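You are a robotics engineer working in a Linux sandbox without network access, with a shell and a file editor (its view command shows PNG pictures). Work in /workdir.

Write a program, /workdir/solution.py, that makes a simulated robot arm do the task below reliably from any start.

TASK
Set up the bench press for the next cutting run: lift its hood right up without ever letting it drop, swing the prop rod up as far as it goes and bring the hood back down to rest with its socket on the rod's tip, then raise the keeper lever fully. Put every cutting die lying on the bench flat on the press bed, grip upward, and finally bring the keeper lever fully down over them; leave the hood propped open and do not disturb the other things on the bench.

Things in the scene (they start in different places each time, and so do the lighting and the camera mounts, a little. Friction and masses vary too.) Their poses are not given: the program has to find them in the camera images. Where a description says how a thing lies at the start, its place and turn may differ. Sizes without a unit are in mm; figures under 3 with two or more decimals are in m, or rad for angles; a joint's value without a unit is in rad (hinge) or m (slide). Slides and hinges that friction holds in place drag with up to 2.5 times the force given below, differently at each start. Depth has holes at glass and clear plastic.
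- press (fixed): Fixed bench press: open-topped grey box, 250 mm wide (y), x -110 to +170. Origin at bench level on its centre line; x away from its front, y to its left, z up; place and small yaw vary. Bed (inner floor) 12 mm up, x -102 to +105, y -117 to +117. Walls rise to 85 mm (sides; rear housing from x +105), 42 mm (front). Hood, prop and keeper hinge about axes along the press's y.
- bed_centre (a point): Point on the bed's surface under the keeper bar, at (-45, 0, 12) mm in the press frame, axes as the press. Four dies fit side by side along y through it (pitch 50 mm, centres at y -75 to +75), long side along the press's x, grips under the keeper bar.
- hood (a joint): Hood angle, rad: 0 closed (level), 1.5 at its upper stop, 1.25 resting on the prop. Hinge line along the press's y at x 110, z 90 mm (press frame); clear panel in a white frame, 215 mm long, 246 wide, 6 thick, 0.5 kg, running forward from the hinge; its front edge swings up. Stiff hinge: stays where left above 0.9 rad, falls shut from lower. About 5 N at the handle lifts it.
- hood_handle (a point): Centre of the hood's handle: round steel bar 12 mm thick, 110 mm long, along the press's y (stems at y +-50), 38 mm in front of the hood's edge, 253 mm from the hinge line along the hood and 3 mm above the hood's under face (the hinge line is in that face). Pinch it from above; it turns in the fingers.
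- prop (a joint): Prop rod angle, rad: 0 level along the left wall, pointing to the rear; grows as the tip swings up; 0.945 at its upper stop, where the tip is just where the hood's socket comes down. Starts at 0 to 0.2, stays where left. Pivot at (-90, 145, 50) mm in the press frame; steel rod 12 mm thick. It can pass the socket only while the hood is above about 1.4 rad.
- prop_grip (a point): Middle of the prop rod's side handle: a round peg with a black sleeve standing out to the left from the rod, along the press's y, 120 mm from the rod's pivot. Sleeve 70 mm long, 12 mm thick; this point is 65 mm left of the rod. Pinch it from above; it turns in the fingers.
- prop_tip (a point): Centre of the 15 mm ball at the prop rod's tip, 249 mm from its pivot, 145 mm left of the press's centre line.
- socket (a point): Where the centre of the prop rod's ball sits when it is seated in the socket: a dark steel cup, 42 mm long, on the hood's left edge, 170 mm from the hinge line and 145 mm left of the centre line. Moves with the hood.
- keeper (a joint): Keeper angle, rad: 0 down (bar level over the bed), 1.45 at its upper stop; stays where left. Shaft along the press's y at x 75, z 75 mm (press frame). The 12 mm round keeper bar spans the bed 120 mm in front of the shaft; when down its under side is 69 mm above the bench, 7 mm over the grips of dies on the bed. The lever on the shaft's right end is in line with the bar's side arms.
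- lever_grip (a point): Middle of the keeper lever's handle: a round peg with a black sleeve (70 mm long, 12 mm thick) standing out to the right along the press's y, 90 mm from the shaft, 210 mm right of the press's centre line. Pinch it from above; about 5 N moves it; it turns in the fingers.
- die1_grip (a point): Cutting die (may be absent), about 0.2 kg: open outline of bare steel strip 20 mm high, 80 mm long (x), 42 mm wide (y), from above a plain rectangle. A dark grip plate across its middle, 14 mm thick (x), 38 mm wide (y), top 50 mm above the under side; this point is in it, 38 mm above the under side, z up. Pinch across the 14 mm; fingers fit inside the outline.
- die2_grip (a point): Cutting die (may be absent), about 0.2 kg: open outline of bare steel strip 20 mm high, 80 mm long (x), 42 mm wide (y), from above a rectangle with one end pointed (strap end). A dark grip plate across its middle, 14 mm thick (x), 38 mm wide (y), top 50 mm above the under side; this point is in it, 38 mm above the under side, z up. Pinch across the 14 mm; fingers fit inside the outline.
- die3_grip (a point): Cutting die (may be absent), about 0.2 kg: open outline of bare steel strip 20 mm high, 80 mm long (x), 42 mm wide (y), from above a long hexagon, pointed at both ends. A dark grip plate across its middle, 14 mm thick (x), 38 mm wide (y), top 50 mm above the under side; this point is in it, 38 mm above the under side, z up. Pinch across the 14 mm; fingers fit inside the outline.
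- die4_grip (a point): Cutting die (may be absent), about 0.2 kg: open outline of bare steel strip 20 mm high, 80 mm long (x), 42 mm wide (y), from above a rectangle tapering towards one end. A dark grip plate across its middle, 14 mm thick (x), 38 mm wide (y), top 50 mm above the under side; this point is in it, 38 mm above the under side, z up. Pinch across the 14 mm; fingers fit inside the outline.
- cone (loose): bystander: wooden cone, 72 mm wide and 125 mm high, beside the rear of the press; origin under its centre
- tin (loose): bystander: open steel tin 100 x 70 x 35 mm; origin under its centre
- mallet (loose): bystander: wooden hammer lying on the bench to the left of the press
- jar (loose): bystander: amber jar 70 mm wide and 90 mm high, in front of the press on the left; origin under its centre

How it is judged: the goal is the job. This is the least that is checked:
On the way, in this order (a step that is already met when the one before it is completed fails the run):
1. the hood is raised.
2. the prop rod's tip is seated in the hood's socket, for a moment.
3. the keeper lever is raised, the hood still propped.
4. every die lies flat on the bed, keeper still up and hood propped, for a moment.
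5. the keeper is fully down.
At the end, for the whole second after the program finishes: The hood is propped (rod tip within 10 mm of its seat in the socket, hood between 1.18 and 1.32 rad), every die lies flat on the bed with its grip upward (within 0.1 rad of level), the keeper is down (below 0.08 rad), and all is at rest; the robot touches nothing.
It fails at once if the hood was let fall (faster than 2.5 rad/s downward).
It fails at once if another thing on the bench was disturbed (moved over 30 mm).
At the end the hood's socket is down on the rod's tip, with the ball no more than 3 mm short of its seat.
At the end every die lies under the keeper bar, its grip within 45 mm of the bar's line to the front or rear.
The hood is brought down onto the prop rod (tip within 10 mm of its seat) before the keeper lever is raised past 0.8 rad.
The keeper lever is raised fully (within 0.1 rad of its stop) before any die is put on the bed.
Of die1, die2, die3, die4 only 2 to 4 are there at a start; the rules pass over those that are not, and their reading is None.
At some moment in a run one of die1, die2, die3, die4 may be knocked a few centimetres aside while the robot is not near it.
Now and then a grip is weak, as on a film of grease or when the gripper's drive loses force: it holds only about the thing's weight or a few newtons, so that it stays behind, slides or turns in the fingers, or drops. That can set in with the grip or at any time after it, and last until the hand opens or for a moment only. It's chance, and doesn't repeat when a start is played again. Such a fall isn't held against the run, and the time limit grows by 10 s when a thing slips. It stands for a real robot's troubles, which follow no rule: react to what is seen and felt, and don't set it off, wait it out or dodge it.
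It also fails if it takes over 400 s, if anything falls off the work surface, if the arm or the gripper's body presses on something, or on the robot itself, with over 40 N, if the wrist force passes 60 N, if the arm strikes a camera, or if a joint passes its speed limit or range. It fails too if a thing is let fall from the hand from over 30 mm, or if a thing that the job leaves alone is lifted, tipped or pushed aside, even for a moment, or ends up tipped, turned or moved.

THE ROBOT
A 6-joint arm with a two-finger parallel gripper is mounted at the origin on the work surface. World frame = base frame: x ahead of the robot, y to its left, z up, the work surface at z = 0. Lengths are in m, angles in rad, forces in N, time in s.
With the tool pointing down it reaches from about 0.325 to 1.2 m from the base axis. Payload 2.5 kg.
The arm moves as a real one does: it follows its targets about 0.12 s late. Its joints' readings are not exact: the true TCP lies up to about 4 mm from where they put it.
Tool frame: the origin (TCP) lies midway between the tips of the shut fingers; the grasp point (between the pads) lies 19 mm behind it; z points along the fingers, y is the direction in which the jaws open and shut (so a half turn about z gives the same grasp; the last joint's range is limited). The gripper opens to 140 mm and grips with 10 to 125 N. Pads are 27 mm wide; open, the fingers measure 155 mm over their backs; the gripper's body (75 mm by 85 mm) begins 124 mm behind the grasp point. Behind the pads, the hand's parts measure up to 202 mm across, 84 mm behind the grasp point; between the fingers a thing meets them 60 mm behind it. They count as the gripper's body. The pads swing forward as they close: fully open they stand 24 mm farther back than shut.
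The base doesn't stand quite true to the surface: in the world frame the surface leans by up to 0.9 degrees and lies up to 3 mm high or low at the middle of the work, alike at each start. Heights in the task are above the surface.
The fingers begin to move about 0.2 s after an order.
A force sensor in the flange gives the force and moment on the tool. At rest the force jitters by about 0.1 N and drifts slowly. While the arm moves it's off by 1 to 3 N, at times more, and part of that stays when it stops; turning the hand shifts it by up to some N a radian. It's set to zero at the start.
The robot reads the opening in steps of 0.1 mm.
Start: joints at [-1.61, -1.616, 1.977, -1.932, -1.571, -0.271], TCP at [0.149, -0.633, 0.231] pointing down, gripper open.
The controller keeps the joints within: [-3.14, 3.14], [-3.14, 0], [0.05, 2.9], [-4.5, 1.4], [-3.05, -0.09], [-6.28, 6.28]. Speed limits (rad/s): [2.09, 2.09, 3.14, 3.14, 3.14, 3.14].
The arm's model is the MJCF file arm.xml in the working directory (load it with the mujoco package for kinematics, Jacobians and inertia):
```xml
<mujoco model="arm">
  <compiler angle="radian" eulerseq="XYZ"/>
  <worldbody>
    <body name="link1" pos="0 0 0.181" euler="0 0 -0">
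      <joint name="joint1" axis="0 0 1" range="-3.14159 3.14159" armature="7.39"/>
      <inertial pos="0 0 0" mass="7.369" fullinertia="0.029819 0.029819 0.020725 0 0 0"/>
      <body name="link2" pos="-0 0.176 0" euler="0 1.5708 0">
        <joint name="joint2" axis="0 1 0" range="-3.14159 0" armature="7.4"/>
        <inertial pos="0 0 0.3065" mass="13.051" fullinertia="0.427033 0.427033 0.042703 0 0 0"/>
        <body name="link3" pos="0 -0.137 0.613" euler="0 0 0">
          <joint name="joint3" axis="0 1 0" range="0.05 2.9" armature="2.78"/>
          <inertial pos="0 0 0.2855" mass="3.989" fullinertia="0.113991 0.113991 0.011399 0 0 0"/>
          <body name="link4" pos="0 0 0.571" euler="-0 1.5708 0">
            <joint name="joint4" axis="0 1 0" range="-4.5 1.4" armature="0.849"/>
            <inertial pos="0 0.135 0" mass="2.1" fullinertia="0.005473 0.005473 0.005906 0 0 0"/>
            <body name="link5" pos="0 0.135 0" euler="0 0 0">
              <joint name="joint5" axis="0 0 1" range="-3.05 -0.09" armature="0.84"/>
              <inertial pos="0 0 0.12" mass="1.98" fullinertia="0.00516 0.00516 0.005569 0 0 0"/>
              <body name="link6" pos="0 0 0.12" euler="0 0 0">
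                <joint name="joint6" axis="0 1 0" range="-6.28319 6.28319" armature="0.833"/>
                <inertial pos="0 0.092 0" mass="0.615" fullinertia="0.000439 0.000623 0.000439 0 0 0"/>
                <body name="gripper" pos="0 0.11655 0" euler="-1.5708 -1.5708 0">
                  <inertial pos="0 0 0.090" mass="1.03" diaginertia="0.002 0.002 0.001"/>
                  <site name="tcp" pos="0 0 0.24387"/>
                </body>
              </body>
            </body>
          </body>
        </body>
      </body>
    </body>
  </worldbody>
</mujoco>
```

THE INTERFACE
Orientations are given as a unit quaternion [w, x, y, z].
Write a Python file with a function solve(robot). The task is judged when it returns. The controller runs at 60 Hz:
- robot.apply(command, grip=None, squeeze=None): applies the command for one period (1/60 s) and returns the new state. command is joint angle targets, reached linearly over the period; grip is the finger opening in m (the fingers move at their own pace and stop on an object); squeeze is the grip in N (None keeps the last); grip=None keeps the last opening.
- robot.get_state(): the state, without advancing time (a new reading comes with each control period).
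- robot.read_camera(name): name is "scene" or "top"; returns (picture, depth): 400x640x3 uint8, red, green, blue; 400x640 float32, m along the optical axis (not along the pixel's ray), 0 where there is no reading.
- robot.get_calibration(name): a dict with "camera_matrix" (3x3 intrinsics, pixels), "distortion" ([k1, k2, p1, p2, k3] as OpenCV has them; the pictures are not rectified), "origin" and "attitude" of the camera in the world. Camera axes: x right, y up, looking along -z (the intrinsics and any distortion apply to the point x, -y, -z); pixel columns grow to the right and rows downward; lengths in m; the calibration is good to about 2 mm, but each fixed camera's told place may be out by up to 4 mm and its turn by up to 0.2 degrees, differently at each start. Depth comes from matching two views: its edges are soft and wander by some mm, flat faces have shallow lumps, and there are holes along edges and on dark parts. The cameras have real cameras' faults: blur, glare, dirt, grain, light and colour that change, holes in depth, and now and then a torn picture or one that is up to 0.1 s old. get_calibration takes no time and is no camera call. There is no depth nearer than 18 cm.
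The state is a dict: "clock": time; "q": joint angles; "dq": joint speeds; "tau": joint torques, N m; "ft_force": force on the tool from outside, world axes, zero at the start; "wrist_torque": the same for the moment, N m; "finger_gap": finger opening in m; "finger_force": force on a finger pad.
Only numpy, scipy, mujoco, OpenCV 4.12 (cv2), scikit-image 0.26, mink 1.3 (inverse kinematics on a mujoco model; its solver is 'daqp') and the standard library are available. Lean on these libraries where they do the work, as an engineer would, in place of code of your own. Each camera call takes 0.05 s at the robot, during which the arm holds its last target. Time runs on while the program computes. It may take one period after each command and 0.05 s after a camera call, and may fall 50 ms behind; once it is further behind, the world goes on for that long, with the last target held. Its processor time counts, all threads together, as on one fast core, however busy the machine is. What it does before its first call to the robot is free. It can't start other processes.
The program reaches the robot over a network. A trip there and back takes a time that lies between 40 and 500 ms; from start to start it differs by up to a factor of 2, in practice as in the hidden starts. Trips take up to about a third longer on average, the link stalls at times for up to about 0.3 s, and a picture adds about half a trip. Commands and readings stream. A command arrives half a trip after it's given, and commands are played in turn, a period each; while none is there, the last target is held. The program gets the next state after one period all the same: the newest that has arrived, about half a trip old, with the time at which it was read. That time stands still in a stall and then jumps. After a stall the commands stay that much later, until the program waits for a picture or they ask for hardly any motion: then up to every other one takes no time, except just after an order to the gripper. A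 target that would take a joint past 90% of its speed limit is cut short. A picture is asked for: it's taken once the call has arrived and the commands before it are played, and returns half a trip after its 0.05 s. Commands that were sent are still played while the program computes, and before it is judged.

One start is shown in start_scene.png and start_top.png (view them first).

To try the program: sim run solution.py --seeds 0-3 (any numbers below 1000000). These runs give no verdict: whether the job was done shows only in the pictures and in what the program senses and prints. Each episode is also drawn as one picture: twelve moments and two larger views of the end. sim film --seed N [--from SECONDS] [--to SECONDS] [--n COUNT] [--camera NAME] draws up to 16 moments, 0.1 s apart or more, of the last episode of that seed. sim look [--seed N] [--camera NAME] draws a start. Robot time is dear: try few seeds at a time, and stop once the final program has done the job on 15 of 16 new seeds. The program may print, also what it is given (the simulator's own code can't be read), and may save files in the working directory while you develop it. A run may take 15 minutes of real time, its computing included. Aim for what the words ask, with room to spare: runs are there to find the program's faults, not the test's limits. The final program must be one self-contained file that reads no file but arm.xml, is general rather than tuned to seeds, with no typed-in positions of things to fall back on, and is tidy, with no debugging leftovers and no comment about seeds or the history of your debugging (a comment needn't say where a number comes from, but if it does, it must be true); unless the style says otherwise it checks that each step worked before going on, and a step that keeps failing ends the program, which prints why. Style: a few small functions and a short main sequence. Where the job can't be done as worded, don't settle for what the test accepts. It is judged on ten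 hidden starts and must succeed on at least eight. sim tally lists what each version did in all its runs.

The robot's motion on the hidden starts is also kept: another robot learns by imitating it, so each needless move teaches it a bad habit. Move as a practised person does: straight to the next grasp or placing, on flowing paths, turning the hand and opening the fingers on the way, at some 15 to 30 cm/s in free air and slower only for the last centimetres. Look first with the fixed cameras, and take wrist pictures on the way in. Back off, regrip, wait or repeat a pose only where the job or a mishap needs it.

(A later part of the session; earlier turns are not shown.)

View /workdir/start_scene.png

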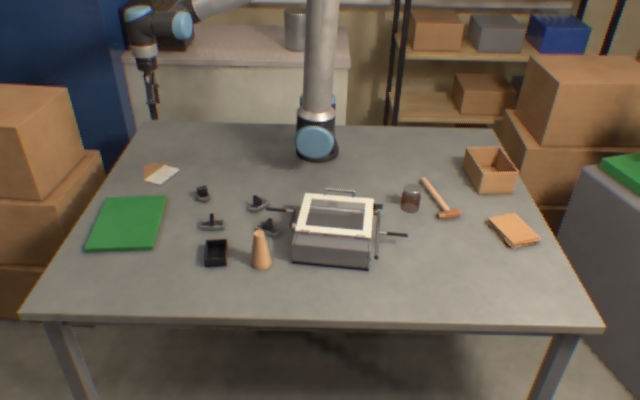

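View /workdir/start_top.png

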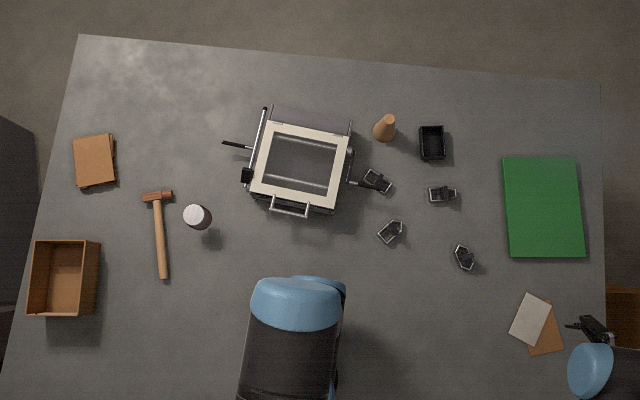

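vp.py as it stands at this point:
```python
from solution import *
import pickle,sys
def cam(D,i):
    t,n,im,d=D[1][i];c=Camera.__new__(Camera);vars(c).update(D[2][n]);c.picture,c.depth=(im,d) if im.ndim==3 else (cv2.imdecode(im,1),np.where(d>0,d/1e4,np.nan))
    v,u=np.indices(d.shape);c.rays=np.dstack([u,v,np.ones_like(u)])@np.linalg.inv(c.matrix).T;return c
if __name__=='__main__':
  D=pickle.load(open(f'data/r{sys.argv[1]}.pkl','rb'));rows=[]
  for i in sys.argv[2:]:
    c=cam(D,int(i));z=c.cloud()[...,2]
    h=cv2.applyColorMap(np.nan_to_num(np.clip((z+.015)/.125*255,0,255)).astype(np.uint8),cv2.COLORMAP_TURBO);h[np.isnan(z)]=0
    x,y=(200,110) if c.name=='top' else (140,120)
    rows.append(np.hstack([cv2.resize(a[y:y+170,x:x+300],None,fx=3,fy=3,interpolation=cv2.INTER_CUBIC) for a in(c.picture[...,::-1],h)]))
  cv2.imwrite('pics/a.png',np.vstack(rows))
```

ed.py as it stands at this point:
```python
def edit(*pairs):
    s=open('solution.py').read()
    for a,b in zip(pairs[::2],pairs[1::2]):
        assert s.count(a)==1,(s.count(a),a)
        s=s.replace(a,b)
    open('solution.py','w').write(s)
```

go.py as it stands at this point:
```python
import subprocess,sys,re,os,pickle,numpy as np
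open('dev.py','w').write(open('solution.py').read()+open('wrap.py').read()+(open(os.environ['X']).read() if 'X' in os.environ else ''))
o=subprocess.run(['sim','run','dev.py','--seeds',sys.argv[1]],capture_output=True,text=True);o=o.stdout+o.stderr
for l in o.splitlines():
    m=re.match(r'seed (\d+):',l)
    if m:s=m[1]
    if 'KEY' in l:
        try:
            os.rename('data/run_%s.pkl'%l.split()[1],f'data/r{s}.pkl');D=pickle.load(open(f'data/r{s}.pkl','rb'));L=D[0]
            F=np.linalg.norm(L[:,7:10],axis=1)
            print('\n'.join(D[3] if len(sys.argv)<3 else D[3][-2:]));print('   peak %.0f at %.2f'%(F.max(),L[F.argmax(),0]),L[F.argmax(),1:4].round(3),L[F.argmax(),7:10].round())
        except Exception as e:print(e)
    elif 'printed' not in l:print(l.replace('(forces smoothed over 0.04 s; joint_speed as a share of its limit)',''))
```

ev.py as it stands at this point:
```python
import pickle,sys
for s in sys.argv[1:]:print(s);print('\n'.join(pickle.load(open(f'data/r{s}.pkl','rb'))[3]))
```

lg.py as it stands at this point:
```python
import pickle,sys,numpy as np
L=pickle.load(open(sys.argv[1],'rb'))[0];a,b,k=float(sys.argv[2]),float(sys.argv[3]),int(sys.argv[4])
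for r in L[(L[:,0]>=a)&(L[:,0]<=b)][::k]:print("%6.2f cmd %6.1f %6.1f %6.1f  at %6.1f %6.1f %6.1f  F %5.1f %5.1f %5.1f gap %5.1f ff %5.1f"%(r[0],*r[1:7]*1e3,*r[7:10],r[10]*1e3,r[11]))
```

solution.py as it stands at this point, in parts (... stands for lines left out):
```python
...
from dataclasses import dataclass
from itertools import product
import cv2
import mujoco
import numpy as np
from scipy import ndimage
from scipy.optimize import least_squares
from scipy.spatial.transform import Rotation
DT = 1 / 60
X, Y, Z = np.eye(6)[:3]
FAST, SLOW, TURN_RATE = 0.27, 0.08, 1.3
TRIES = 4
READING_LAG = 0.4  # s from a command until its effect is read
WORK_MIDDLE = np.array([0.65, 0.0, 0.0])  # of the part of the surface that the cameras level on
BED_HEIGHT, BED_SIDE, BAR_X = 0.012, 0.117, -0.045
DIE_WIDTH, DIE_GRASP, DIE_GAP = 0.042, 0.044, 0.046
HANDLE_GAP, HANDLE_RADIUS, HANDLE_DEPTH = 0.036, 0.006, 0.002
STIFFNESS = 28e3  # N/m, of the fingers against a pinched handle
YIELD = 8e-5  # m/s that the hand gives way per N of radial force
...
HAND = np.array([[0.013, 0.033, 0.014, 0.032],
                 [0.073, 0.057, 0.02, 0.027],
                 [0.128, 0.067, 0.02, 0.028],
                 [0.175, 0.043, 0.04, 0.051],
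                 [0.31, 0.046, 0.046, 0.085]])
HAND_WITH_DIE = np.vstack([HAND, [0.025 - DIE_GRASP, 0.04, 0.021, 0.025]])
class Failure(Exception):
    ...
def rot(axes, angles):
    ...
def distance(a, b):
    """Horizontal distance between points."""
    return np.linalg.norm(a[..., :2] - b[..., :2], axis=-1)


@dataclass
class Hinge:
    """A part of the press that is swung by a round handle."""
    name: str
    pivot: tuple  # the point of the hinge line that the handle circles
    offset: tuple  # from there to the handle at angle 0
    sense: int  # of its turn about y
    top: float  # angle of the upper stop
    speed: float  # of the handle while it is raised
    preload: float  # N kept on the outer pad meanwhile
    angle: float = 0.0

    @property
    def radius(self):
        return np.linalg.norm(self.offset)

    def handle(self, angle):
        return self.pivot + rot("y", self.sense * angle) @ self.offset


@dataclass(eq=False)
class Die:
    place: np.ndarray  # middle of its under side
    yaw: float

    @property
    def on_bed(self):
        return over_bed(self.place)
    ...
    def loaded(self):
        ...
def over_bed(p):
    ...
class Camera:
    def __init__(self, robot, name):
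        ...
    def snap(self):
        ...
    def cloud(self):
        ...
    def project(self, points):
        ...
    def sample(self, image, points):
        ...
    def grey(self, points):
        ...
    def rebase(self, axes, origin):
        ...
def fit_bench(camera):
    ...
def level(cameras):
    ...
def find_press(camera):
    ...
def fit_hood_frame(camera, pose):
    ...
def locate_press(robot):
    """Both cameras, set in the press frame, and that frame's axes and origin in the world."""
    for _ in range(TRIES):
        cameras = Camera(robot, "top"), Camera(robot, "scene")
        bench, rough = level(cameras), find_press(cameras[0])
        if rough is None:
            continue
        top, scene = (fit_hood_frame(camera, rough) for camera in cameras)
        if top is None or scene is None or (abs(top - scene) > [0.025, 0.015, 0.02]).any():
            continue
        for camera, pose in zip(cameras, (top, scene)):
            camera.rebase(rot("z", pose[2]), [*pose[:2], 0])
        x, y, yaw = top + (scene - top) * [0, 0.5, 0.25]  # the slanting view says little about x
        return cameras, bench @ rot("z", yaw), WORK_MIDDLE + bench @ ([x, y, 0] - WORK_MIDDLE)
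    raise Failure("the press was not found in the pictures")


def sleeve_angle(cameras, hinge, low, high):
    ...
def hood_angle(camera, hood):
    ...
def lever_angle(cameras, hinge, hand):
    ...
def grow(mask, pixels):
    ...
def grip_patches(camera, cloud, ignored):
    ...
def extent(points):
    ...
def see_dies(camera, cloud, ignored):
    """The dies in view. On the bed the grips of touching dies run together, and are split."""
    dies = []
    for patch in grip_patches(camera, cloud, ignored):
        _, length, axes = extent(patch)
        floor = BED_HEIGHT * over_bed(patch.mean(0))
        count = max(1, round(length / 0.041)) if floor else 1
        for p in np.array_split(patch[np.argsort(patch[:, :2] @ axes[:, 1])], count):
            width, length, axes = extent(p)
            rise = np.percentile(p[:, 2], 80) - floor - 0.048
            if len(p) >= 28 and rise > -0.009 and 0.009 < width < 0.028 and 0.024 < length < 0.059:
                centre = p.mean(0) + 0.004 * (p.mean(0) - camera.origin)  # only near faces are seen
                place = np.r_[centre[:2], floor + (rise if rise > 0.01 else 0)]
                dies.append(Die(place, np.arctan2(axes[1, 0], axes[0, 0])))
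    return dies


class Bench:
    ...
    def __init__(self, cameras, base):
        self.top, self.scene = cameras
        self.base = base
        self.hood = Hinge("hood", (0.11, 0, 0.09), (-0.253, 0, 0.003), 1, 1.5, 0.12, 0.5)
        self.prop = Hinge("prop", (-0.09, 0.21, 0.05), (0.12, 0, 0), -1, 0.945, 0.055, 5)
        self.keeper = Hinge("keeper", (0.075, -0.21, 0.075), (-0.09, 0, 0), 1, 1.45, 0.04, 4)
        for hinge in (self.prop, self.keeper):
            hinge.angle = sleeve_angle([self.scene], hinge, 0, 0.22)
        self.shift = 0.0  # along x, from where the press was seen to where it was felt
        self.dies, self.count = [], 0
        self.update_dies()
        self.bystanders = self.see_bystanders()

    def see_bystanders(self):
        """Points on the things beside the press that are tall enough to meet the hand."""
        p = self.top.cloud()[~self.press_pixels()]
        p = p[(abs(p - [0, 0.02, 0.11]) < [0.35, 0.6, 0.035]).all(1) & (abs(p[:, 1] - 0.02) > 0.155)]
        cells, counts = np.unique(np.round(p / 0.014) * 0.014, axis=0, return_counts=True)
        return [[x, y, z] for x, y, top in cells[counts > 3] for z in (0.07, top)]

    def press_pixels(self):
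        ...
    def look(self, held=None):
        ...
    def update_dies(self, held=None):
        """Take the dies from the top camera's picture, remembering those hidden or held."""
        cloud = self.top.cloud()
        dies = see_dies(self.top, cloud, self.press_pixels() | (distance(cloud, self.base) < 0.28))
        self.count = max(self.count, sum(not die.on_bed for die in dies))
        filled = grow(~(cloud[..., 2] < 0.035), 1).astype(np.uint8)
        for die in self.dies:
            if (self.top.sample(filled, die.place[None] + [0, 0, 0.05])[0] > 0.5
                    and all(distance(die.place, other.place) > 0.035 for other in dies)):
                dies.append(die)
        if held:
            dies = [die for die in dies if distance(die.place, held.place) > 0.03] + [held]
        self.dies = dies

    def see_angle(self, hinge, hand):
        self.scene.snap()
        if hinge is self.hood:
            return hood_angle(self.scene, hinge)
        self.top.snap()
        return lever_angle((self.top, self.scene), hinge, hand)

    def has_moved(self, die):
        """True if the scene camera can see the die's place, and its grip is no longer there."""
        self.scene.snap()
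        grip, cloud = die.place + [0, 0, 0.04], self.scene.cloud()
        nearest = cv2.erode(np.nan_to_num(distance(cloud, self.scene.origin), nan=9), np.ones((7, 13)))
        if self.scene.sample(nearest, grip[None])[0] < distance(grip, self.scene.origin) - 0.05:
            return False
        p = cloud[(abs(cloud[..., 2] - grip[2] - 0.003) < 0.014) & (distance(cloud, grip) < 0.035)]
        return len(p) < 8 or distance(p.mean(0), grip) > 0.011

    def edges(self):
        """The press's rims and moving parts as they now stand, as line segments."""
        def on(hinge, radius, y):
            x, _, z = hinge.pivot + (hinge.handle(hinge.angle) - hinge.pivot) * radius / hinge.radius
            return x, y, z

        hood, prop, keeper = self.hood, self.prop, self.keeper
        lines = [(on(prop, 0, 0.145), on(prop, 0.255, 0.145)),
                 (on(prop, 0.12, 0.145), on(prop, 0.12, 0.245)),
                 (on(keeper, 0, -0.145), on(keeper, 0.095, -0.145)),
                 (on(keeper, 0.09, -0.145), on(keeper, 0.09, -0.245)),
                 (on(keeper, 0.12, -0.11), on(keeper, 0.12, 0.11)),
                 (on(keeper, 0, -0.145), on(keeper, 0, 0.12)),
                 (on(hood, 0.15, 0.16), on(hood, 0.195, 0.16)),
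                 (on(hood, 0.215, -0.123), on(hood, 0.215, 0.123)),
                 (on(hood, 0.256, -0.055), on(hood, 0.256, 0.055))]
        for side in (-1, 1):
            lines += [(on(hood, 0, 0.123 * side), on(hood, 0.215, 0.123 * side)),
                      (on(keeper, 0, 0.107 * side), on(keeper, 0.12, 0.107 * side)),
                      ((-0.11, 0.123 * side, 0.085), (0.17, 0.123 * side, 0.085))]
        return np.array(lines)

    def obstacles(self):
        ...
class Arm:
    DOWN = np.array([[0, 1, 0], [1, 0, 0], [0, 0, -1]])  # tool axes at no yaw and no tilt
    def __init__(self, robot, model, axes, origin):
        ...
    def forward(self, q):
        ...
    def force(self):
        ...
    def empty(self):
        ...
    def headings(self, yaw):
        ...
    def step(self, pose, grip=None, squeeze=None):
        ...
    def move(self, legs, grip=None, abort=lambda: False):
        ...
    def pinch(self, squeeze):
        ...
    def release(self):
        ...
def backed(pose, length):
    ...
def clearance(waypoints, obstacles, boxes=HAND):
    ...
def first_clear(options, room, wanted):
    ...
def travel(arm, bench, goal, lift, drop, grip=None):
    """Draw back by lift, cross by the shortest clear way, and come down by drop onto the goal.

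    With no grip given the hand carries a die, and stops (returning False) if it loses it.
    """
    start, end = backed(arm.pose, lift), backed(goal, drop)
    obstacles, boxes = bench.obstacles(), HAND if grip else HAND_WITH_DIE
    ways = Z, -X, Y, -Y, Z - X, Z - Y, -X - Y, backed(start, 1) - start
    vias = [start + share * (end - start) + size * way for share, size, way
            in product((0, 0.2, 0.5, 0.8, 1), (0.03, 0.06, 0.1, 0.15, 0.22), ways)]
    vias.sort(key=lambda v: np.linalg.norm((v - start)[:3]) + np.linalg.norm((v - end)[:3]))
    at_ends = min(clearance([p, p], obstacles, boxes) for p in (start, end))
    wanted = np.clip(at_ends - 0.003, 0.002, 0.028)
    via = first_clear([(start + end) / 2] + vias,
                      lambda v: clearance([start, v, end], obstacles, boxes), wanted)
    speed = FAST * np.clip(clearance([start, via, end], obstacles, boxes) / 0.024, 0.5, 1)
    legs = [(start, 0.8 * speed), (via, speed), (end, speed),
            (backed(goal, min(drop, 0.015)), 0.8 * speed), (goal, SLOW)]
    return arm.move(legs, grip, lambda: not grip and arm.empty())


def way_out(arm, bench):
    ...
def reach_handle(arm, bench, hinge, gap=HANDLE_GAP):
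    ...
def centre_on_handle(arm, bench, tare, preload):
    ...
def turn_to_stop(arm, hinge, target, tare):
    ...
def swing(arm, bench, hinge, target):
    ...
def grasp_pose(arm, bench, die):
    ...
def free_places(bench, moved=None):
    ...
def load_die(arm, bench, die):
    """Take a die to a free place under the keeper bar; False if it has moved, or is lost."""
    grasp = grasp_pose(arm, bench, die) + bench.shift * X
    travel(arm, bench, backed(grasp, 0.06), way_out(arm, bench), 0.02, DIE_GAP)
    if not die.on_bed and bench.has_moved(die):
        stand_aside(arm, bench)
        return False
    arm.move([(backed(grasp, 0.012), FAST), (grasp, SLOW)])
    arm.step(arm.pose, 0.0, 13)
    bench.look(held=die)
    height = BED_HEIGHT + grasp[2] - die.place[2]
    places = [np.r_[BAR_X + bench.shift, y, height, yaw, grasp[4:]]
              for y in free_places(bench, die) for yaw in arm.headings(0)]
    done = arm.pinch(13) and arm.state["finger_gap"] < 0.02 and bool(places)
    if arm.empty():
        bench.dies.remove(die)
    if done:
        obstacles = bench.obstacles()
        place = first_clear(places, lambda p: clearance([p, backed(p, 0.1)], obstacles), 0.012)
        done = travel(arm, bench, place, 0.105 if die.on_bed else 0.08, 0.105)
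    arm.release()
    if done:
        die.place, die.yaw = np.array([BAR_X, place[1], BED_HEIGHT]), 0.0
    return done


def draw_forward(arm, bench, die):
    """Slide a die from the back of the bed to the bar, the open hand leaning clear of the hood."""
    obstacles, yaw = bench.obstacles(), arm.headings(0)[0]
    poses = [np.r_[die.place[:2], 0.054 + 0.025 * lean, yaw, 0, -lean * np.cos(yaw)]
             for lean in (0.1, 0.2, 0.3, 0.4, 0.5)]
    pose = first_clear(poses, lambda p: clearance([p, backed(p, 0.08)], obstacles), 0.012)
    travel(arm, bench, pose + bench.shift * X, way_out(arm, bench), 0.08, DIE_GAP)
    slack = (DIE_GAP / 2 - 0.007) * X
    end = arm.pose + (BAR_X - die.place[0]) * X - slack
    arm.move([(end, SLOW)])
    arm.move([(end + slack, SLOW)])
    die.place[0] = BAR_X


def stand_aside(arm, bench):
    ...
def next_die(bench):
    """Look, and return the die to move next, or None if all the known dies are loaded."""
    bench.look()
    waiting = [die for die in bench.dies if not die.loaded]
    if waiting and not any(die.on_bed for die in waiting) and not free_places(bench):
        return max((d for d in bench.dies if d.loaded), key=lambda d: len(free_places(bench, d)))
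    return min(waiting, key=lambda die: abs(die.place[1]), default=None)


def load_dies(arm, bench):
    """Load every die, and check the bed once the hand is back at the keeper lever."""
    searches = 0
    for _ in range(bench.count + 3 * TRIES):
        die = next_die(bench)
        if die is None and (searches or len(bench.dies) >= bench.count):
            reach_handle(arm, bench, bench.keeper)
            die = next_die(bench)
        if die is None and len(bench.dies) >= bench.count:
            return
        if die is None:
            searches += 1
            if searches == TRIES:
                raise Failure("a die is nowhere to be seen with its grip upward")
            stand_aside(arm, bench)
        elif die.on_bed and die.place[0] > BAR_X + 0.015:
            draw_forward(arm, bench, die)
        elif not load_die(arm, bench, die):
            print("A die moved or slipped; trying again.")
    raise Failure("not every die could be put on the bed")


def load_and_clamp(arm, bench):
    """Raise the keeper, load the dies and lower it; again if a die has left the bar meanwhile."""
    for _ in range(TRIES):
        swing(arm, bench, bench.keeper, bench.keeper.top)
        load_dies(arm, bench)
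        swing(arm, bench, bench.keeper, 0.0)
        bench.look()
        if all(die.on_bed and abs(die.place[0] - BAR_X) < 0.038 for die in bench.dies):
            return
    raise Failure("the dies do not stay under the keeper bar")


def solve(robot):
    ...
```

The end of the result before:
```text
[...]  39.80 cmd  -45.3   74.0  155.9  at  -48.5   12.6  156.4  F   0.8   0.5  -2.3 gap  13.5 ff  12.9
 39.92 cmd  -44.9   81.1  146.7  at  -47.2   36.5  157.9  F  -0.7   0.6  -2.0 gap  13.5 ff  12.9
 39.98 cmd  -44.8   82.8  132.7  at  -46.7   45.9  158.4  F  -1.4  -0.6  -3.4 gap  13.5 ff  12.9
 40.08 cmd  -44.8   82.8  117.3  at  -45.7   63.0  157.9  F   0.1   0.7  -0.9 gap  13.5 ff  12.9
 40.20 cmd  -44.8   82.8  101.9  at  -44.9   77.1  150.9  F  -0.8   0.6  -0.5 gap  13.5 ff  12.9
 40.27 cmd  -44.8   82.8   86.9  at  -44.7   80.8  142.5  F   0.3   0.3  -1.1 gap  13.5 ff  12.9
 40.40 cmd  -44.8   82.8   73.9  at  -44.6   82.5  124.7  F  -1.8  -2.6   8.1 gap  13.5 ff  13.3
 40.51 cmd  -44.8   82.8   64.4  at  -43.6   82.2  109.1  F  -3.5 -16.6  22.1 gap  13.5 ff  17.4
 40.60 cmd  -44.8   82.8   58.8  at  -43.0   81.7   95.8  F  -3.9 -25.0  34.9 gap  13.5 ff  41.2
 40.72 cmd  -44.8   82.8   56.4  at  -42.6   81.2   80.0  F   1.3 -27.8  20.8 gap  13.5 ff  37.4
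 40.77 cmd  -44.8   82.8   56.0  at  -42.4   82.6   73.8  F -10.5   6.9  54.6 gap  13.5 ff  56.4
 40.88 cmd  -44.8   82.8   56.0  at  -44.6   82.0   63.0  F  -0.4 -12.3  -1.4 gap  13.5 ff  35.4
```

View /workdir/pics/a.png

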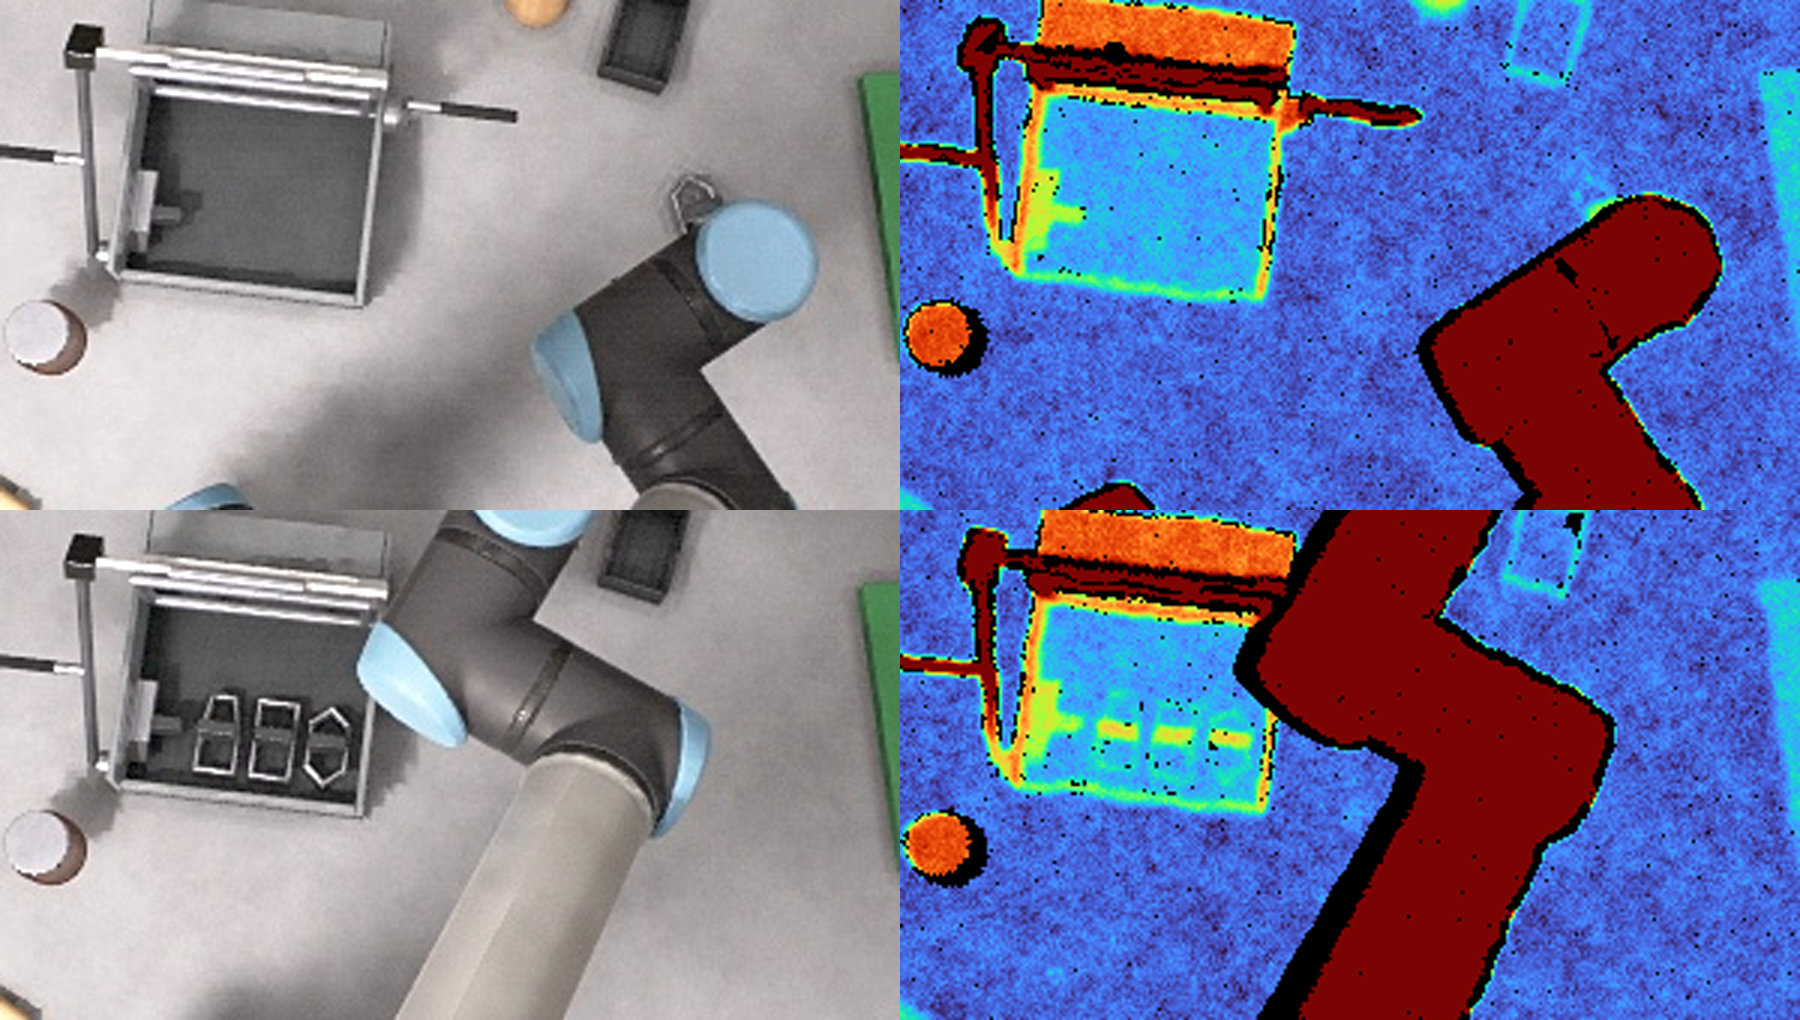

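```bash
cd /workdir; python - <<'E'
from vp import *
D=pickle.load(open('data/r11.pkl','rb'));R=[]
for i in(0,22):
  c=cam(D,i);z=c.cloud()[...,2]
  h=cv2.applyColorMap(np.nan_to_num(np.clip((z+.015)/.125*255,0,255)).astype(np.uint8),cv2.COLORMAP_TURBO);h[np.isnan(z)]=0
  cv2.circle(h,c.project(np.array([-.534,.639,.05])).astype(int),16,(255,255,255));R.append(np.hstack([c.picture[...,::-1],h]))
cv2.imwrite('pics/b.png',np.vstack(R))
E
```

View /workdir/pics/b.png

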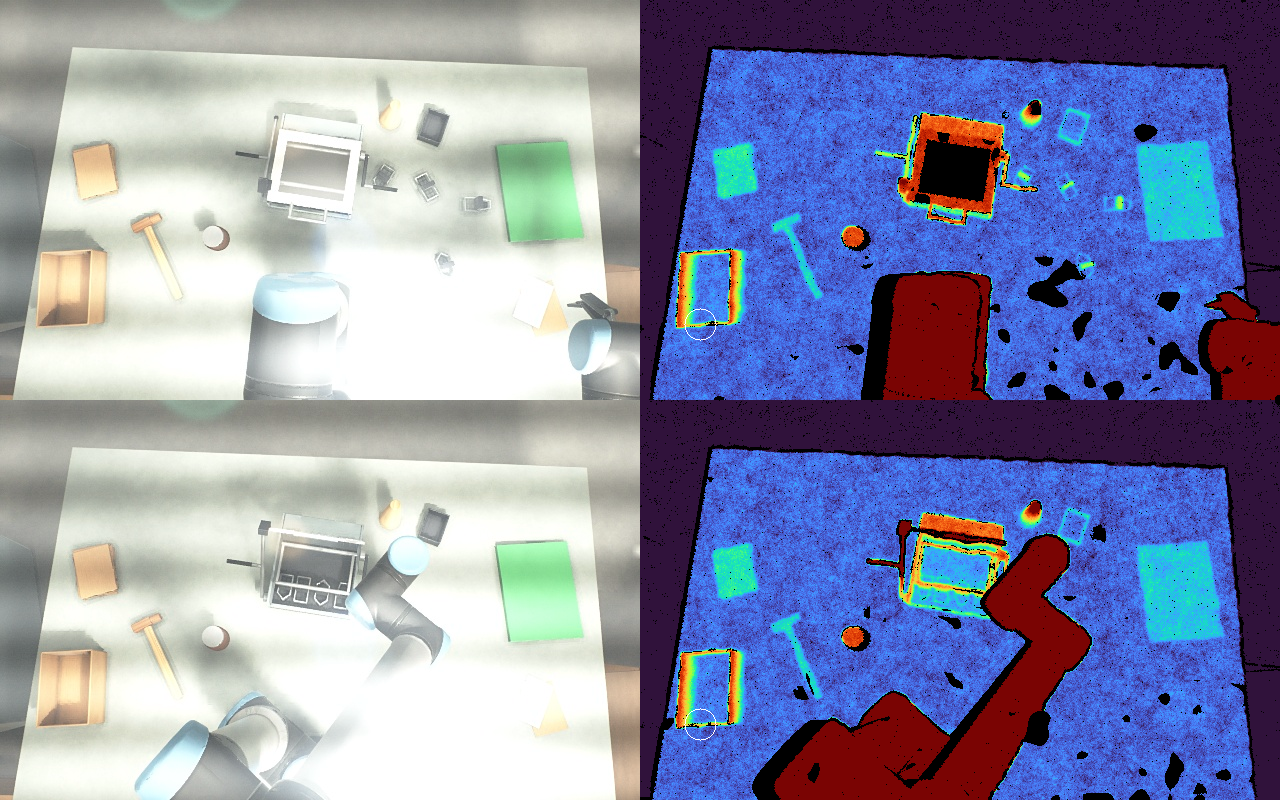

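```bash
cd /workdir; python - <<'E'
from ed import edit
s=open('solution.py').read()
def between(a,b): return s[s.index(a):s.index(b)]
edit("""    yaw: float

""","""    yaw: float
    fresh: bool = True  # seen in the latest top picture
    confirmed: bool = True  # seen upright since the hand last moved it

""",
"count = max(1, round(length / 0.041)) if floor else 1","count = max(1, round(length / 0.041)) if floor and abs(axes[1, 1]) > 0.7 else 1",
"        self.dies, self.count = [], 0\n","        self.clutter = self.see_clutter()\n        self.dies, self.count = [], 0\n",
"    def see_bystanders(",'''    def see_clutter(self):
        """Where the top camera sees low things, apart from the press, far too large to be dies."""
        cloud = self.top.cloud()
        labels, _ = ndimage.label(grow(cloud[..., 2] > 0.025, 2))
        large = np.bincount(labels.ravel()) > 1800
        large[labels[over_bed(cloud) | (cloud[..., 2] > 0.2)]] = large[0] = False
        return grow(large[labels], 2)

    def see_bystanders(''',
"        dies = see_dies(self.top, cloud, self.press_pixels() | (distance(cloud, self.base) < 0.28))\n",
"        ignored = self.press_pixels() | self.clutter | (distance(cloud, self.base) < 0.28)\n        dies = see_dies(self.top, cloud, ignored)\n",
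"                dies.append(die)\n","                die.fresh = False\n                dies.append(die)\n",
between("    def has_moved(","    def edges("),'''    def screened(self, die):
        """True if something stood between the die and the scene camera in its latest picture."""
        grip, ranges = die.place + [0, 0, 0.04], distance(self.scene.cloud(), self.scene.origin)
        nearest = cv2.erode(np.nan_to_num(ranges, nan=9), np.ones((7, 13)))
        return self.scene.sample(nearest, grip[None])[0] < distance(grip, self.scene.origin) - 0.05

    def still_there(self, die):
        """Check a die under the hand with the scene camera, as the arm hides it from the top."""
        self.scene.snap()
        if self.screened(die):
            return die.fresh
        p = self.scene.cloud() - die.place
        p = p[(abs(p[..., 2] - 0.043) < 0.014) & (np.hypot(p[..., 0], p[..., 1]) < 0.035)]
        return len(p) >= 8 and np.hypot(*p.mean(0)[:2]) < 0.011

''',
"if not die.on_bed and bench.has_moved(die):","if not die.on_bed and not bench.still_there(die):",
"die.place, die.yaw = np.array([BAR_X, place[1], BED_HEIGHT]), 0.0","die.place, die.yaw, die.confirmed = np.array([BAR_X, place[1], BED_HEIGHT]), 0.0, False",
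"    die.place[0] = BAR_X\n","    die.place[0], die.confirmed = BAR_X, False\n",
"    return min(waiting, key=lambda die: abs(die.place[1]), default=None)",
"    checkable = [die for die in waiting if die.fresh or die.on_bed or not bench.screened(die)]\n    return min(checkable or waiting, key=lambda die: abs(die.place[1]), default=None)",
"""            die = next_die(bench)
        if die is None and len(bench.dies) >= bench.count:
            return
""","""            for _ in range(TRIES):
                die = next_die(bench)
                if die is not None:
                    break
                if sum(d.confirmed for d in bench.dies) >= bench.count:
                    return
""",
"Z - Y, -X - Y,","Z - Y, -X - Y, -X - Y / 2,")
E
cat > rp2.py <<'E'
from vp import *
import glob,time
for f in sorted(glob.glob('data/r[0-9]*.pkl')):
  D=pickle.load(open(f,'rb'));C=cam(D,0),cam(D,1);b=Bench(C,C[0].origin-[.23,0,0]);p=C[0].cloud()[b.clutter]
  t=time.process_time();sc=[int(b.screened(d)) for d in b.dies];t=time.process_time()-t
  print(f,b.count,b.clutter.sum(),np.nanmin(abs(p[:,1])).round(2),sc,round(t,3),end=' | ')
E
python rp2.py; echo; python go.py 10,11 q
```

```text
data/r0.pkl 4 11394 0.52 [0, 0, 0, 0] 0.05 | data/r1.pkl 4 10839 0.57 [0, 0, 0, 0] 0.05 | data/r10.pkl 4 13685 0.48 [1, 0, 0, 0] 0.05 | data/r11.pkl 4 13007 0.54 [0, 0, 0, 0] 0.052 | data/r17.pkl 2 11732 0.5 [0, 1] 0.026 | data/r2.pkl 4 13836 0.45 [0, 0, 0, 0] 0.048 | data/r20.pkl 2 14075 0.55 [0, 0] 0.026 | data/r3.pkl 3 14257 0.52 [0, 0, 0] 0.037 | data/r30.pkl 2 13097 0.44 [0, 0] 0.025 | data/r31.pkl 3 12531 0.48 [0, 0, 0] 0.037 | data/r32.pkl 2 14431 0.39 [0, 0] 0.025 | data/r33.pkl 3 13899 0.45 [0, 0, 0] 0.037 | data/r34.pkl 4 13678 0.51 [0, 0, 0, 0] 0.047 | data/r35.pkl 2 15178 0.57 [0, 0] 0.025 | data/r4.pkl 3 14646 0.38 [0, 0, 0] 0.039 | data/r40.pkl 4 11735 0.4 [0, 0, 0, 0] 0.049 | data/r41.pkl 3 13122 0.5 [0, 0, 0] 0.038 | data/r42.pkl 4 14737 0.56 [0, 1, 0, 0] 0.049 | data/r43.pkl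 3 14655 0.53 [0, 0, 0] 0.035 | data/r44.pkl 2 13933 0.57 [0, 0] 0.024 | 
seed 10: ran (81.03 s, 0.42 s of it while the program computed)
  peaks : {'wrist_N': 34.2, 'joint_speed': 0.51}
 78.92 look 21 (-41 83 12 -6 hid) (-46 24 12 5 hid) (-42 -27 12 3 hid) (-39 -80 12 1 hid)
 78.92 END [1.242, 0.934, nan]
   peak 36 at 43.96 [-0.045  0.083  0.061] [-3. -3. 36.]
    A die moved or slipped; trying again.
    The press is set up with 4 dies.
seed 11: ran (79.44 s, 0.3 s of it while the program computed)
  peaks : {'wrist_N': 39.27, 'joint_speed': 0.36}
 77.18 look 18 (-45 84 12 -2 hid) (-45 27 12 -4 hid) (-46 -36 12 -1 hid) (-44 -91 12 -3 hid)
 77.18 END [1.239, 0.942, nan]
   peak 34 at 17.30 [-0.014  0.21   0.149] [ 17.   2. -30.]
    The press is set up with 4 dies.
seed 10 drawn, picture: /workdir/pics/film_53_10.png
seed 11 drawn, picture: /workdir/pics/film_53_11.png
2 run
```

```bash
cd /workdir; python ev.py 10 | sed -n 5,20p; python lg.py data/r10.pkl 38.3 44.6 10; sim film --seed 10 --from 36.5 --to 44.5 --n 12
```

```text
 17.13 turn prop 0.092->0.950 True T 2.7 Fr [-7 -1  1 -1 -1 -2 -3 -2 -2] max 11 pinch 20
 17.21 look 2 (157 -274 0 -31) (24 -451 0 23) (-89 -407 0 87) (-201 -420 0 -67)
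 22.16 turn hood 1.500->1.241 True T 1.4 Fr [3 2 2 0 3] max 10 pinch 7
 25.73 shift 0.3
 30.37 turn keeper 0.004->1.475 True T 4.7 Fr [-20  -3  -6  -6  -3   0   3   5  11  10   5   2   0   0] max 22 pinch 23
 30.51 look 3 (-200 -422 0 -64) (157 -274 0 -31 hid) (24 -451 0 23 hid) (-89 -407 0 87 hid)
 34.30 look 5 (162 -277 0 -36) (-200 -422 0 -64 hid) (24 -451 0 23 hid) (-89 -407 0 87 hid)
 35.98 die [-0.089 -0.407  0.   ] -> [-0.086 -0.383  0.126 -1.707  0.     0.   ] False Fmax 24 Fend [ 0.4 -2.6  1. ]
 35.98 look 6 (164 -277 0 -27) (-200 -422 0 -64 hid) (24 -451 0 23 hid) (-89 -407 0 87 hid)
 39.13 look 8 (-91 -408 0 86) (-200 -422 0 -64 hid) (24 -451 0 23 hid) (164 -277 0 -27 hid)
 43.96 die [ 0.164 -0.277  0.   ] -> [-0.045  0.083  0.061  0.     0.64   0.   ] True Fmax 36 Fend [-2.8 -3.4 35.8]
 43.96 look 9 (27 -453 0 24) (-90 -407 0 85) (-200 -421 0 -66) (-45 82 12 0 hid)
 48.17 look 11 (-41 83 12 0) (27 -453 0 24 hid) (-200 -421 0 -66 hid) (-90 -407 0 85 hid)
 53.15 die [-0.09  -0.408  0.   ] -> [-0.045  0.028  0.056  0.     0.     0.   ] True Fmax 36 Fend [ 3.3 -1.1 -2.2]
 53.15 look 12 (25 -454 0 27) (-200 -421 0 -71) (-41 83 12 0 hid) (-45 28 12 0 hid)
 57.73 look 14 (-41 84 12 -7) (27 -454 0 24) (-44 27 12 4) (-200 -421 0 -71 hid)
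 38.38 cmd  148.2 -309.3   97.2  at  148.2 -309.3   97.3  F   2.9  -1.7  -0.2 gap  46.0 ff   0.0
 38.52 cmd  149.4 -306.9   93.7  at  148.2 -309.3   97.2  F   3.1  -1.4  -0.2 gap  46.0 ff   0.0
 38.69 cmd  156.2 -293.8   73.8  at  148.3 -309.2   97.0  F   3.0  -2.0  -0.5 gap  46.0 ff   0.0
 38.88 cmd  162.8 -281.1   54.6  at  151.4 -304.1   89.1  F   2.7  -2.4   1.9 gap  46.0 ff   0.0
 39.00 cmd  164.5 -277.7   49.5  at  156.6 -293.8   73.5  F   3.4  -0.6  -0.4 gap  46.0 ff   0.0
 39.57 cmd  164.7 -277.5   49.1  at  164.6 -277.5   49.1  F   3.2  -0.8  -0.3 gap  46.0 ff   0.0
 39.74 cmd  164.7 -277.5   49.1  at  164.7 -277.5   49.2  F   3.0  -0.9   0.1 gap  13.2 ff  16.0
 39.98 cmd  164.5 -277.7   49.5  at  164.7 -277.5   49.2  F   3.0  -0.8  -0.2 gap  13.2 ff  16.0
 40.18 cmd  161.5 -283.7   58.5  at  164.7 -277.5   49.2  F   3.3  -0.8  -0.3 gap  13.2 ff  16.0
 40.35 cmd  153.2 -299.6   82.6  at  163.7 -278.8   51.1  F   3.6   0.5  -2.2 gap  13.2 ff  15.1
 40.51 cmd  138.1 -311.7  106.1  at  159.3 -286.8   63.2  F   3.6  -0.2  -2.6 gap  13.2 ff  14.4
 40.68 cmd  105.5 -303.4  115.7  at  149.9 -303.6   89.0  F   3.8  -1.9  -0.1 gap  13.2 ff  14.4
 40.81 cmd   64.6 -285.7  118.7  at  137.0 -310.5  105.2  F   2.6  -2.1  -0.2 gap  13.2 ff  14.4
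 40.98 cmd   23.5 -267.7  121.6  at  104.5 -302.8  115.2  F   2.9  -3.5  -2.3 gap  13.2 ff  14.4
 41.16 cmd  -17.6 -249.7  124.4  at   62.2 -284.8  118.8  F   3.6  -2.5  -1.9 gap  13.2 ff  14.4
 41.36 cmd  -58.7 -231.7  127.2  at   12.9 -263.3  122.3  F   2.8  -3.2  -3.5 gap  13.2 ff  14.4
 41.49 cmd  -99.8 -213.7  130.1  at  -20.0 -248.9  124.6  F   3.4  -1.8  -3.2 gap  13.2 ff  14.4
 41.67 cmd -140.9 -195.7  132.9  at  -65.3 -229.1  127.8  F   4.3  -3.0  -3.9 gap  13.2 ff  14.4
 41.85 cmd -181.9 -177.7  135.8  at -108.5 -210.2  130.8  F   2.8  -0.7  -3.4 gap  13.2 ff  14.4
 42.02 cmd -210.3 -157.4  138.3  at -147.8 -193.0  133.5  F   5.1  -1.1  -1.3 gap  13.2 ff  14.4
 42.17 cmd -197.9 -129.7  139.9  at -185.7 -175.8  136.2  F   3.0  -0.5  -2.4 gap  13.2 ff  14.4
 42.35 cmd -166.4  -98.6  141.1  at -208.2 -154.6  138.5  F   0.8  -2.7  -3.1 gap  13.2 ff  14.4
 42.52 cmd -134.4  -67.3  142.2  at -194.4 -128.1  139.8  F   1.3  -0.4  -1.3 gap  13.2 ff  14.4
 42.68 cmd -102.4  -36.1  143.3  at -164.4  -97.5  141.0  F   2.9  -1.8  -3.9 gap  13.2 ff  14.4
 42.85 cmd  -70.8   -5.0  144.0  at -132.6  -66.3  142.2  F   3.7  -1.7  -2.4 gap  13.2 ff  14.4
 43.02 cmd  -49.1   23.1  135.5  at -100.6  -35.0  143.3  F   3.5  -0.3  -1.6 gap  13.2 ff  14.4
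 43.17 cmd  -44.8   45.9  110.7  at  -72.5   -7.2  143.7  F   4.6  -0.2  -2.5 gap  13.2 ff  14.4
 43.33 cmd  -44.7   66.0   83.7  at  -51.4   19.7  135.9  F   4.7   0.3  -0.5 gap  13.2 ff  14.4
 43.52 cmd  -44.7   78.4   67.1  at  -44.9   46.7  108.7  F   4.5  -0.4  -2.4 gap  13.2 ff  14.4
 43.68 cmd  -44.7   82.4   61.6  at  -44.9   66.3   82.9  F   3.9  -0.7  -2.6 gap  13.2 ff  14.4
 43.84 cmd  -44.7   82.8   61.1  at  -45.1   77.8   67.7  F   3.4  -0.1  -3.0 gap  13.2 ff  14.4
 44.31 cmd  -44.7   82.8   61.2  at  -44.5   82.7   61.4  F   2.7   0.2  -0.6 gap  33.5 ff   0.0
 44.51 cmd  -44.7   79.1   66.1  at  -44.7   82.8   61.1  F   3.1  -0.1  -0.7 gap  36.0 ff   0.0
picture: /workdir/pics/part_2_10.png
```

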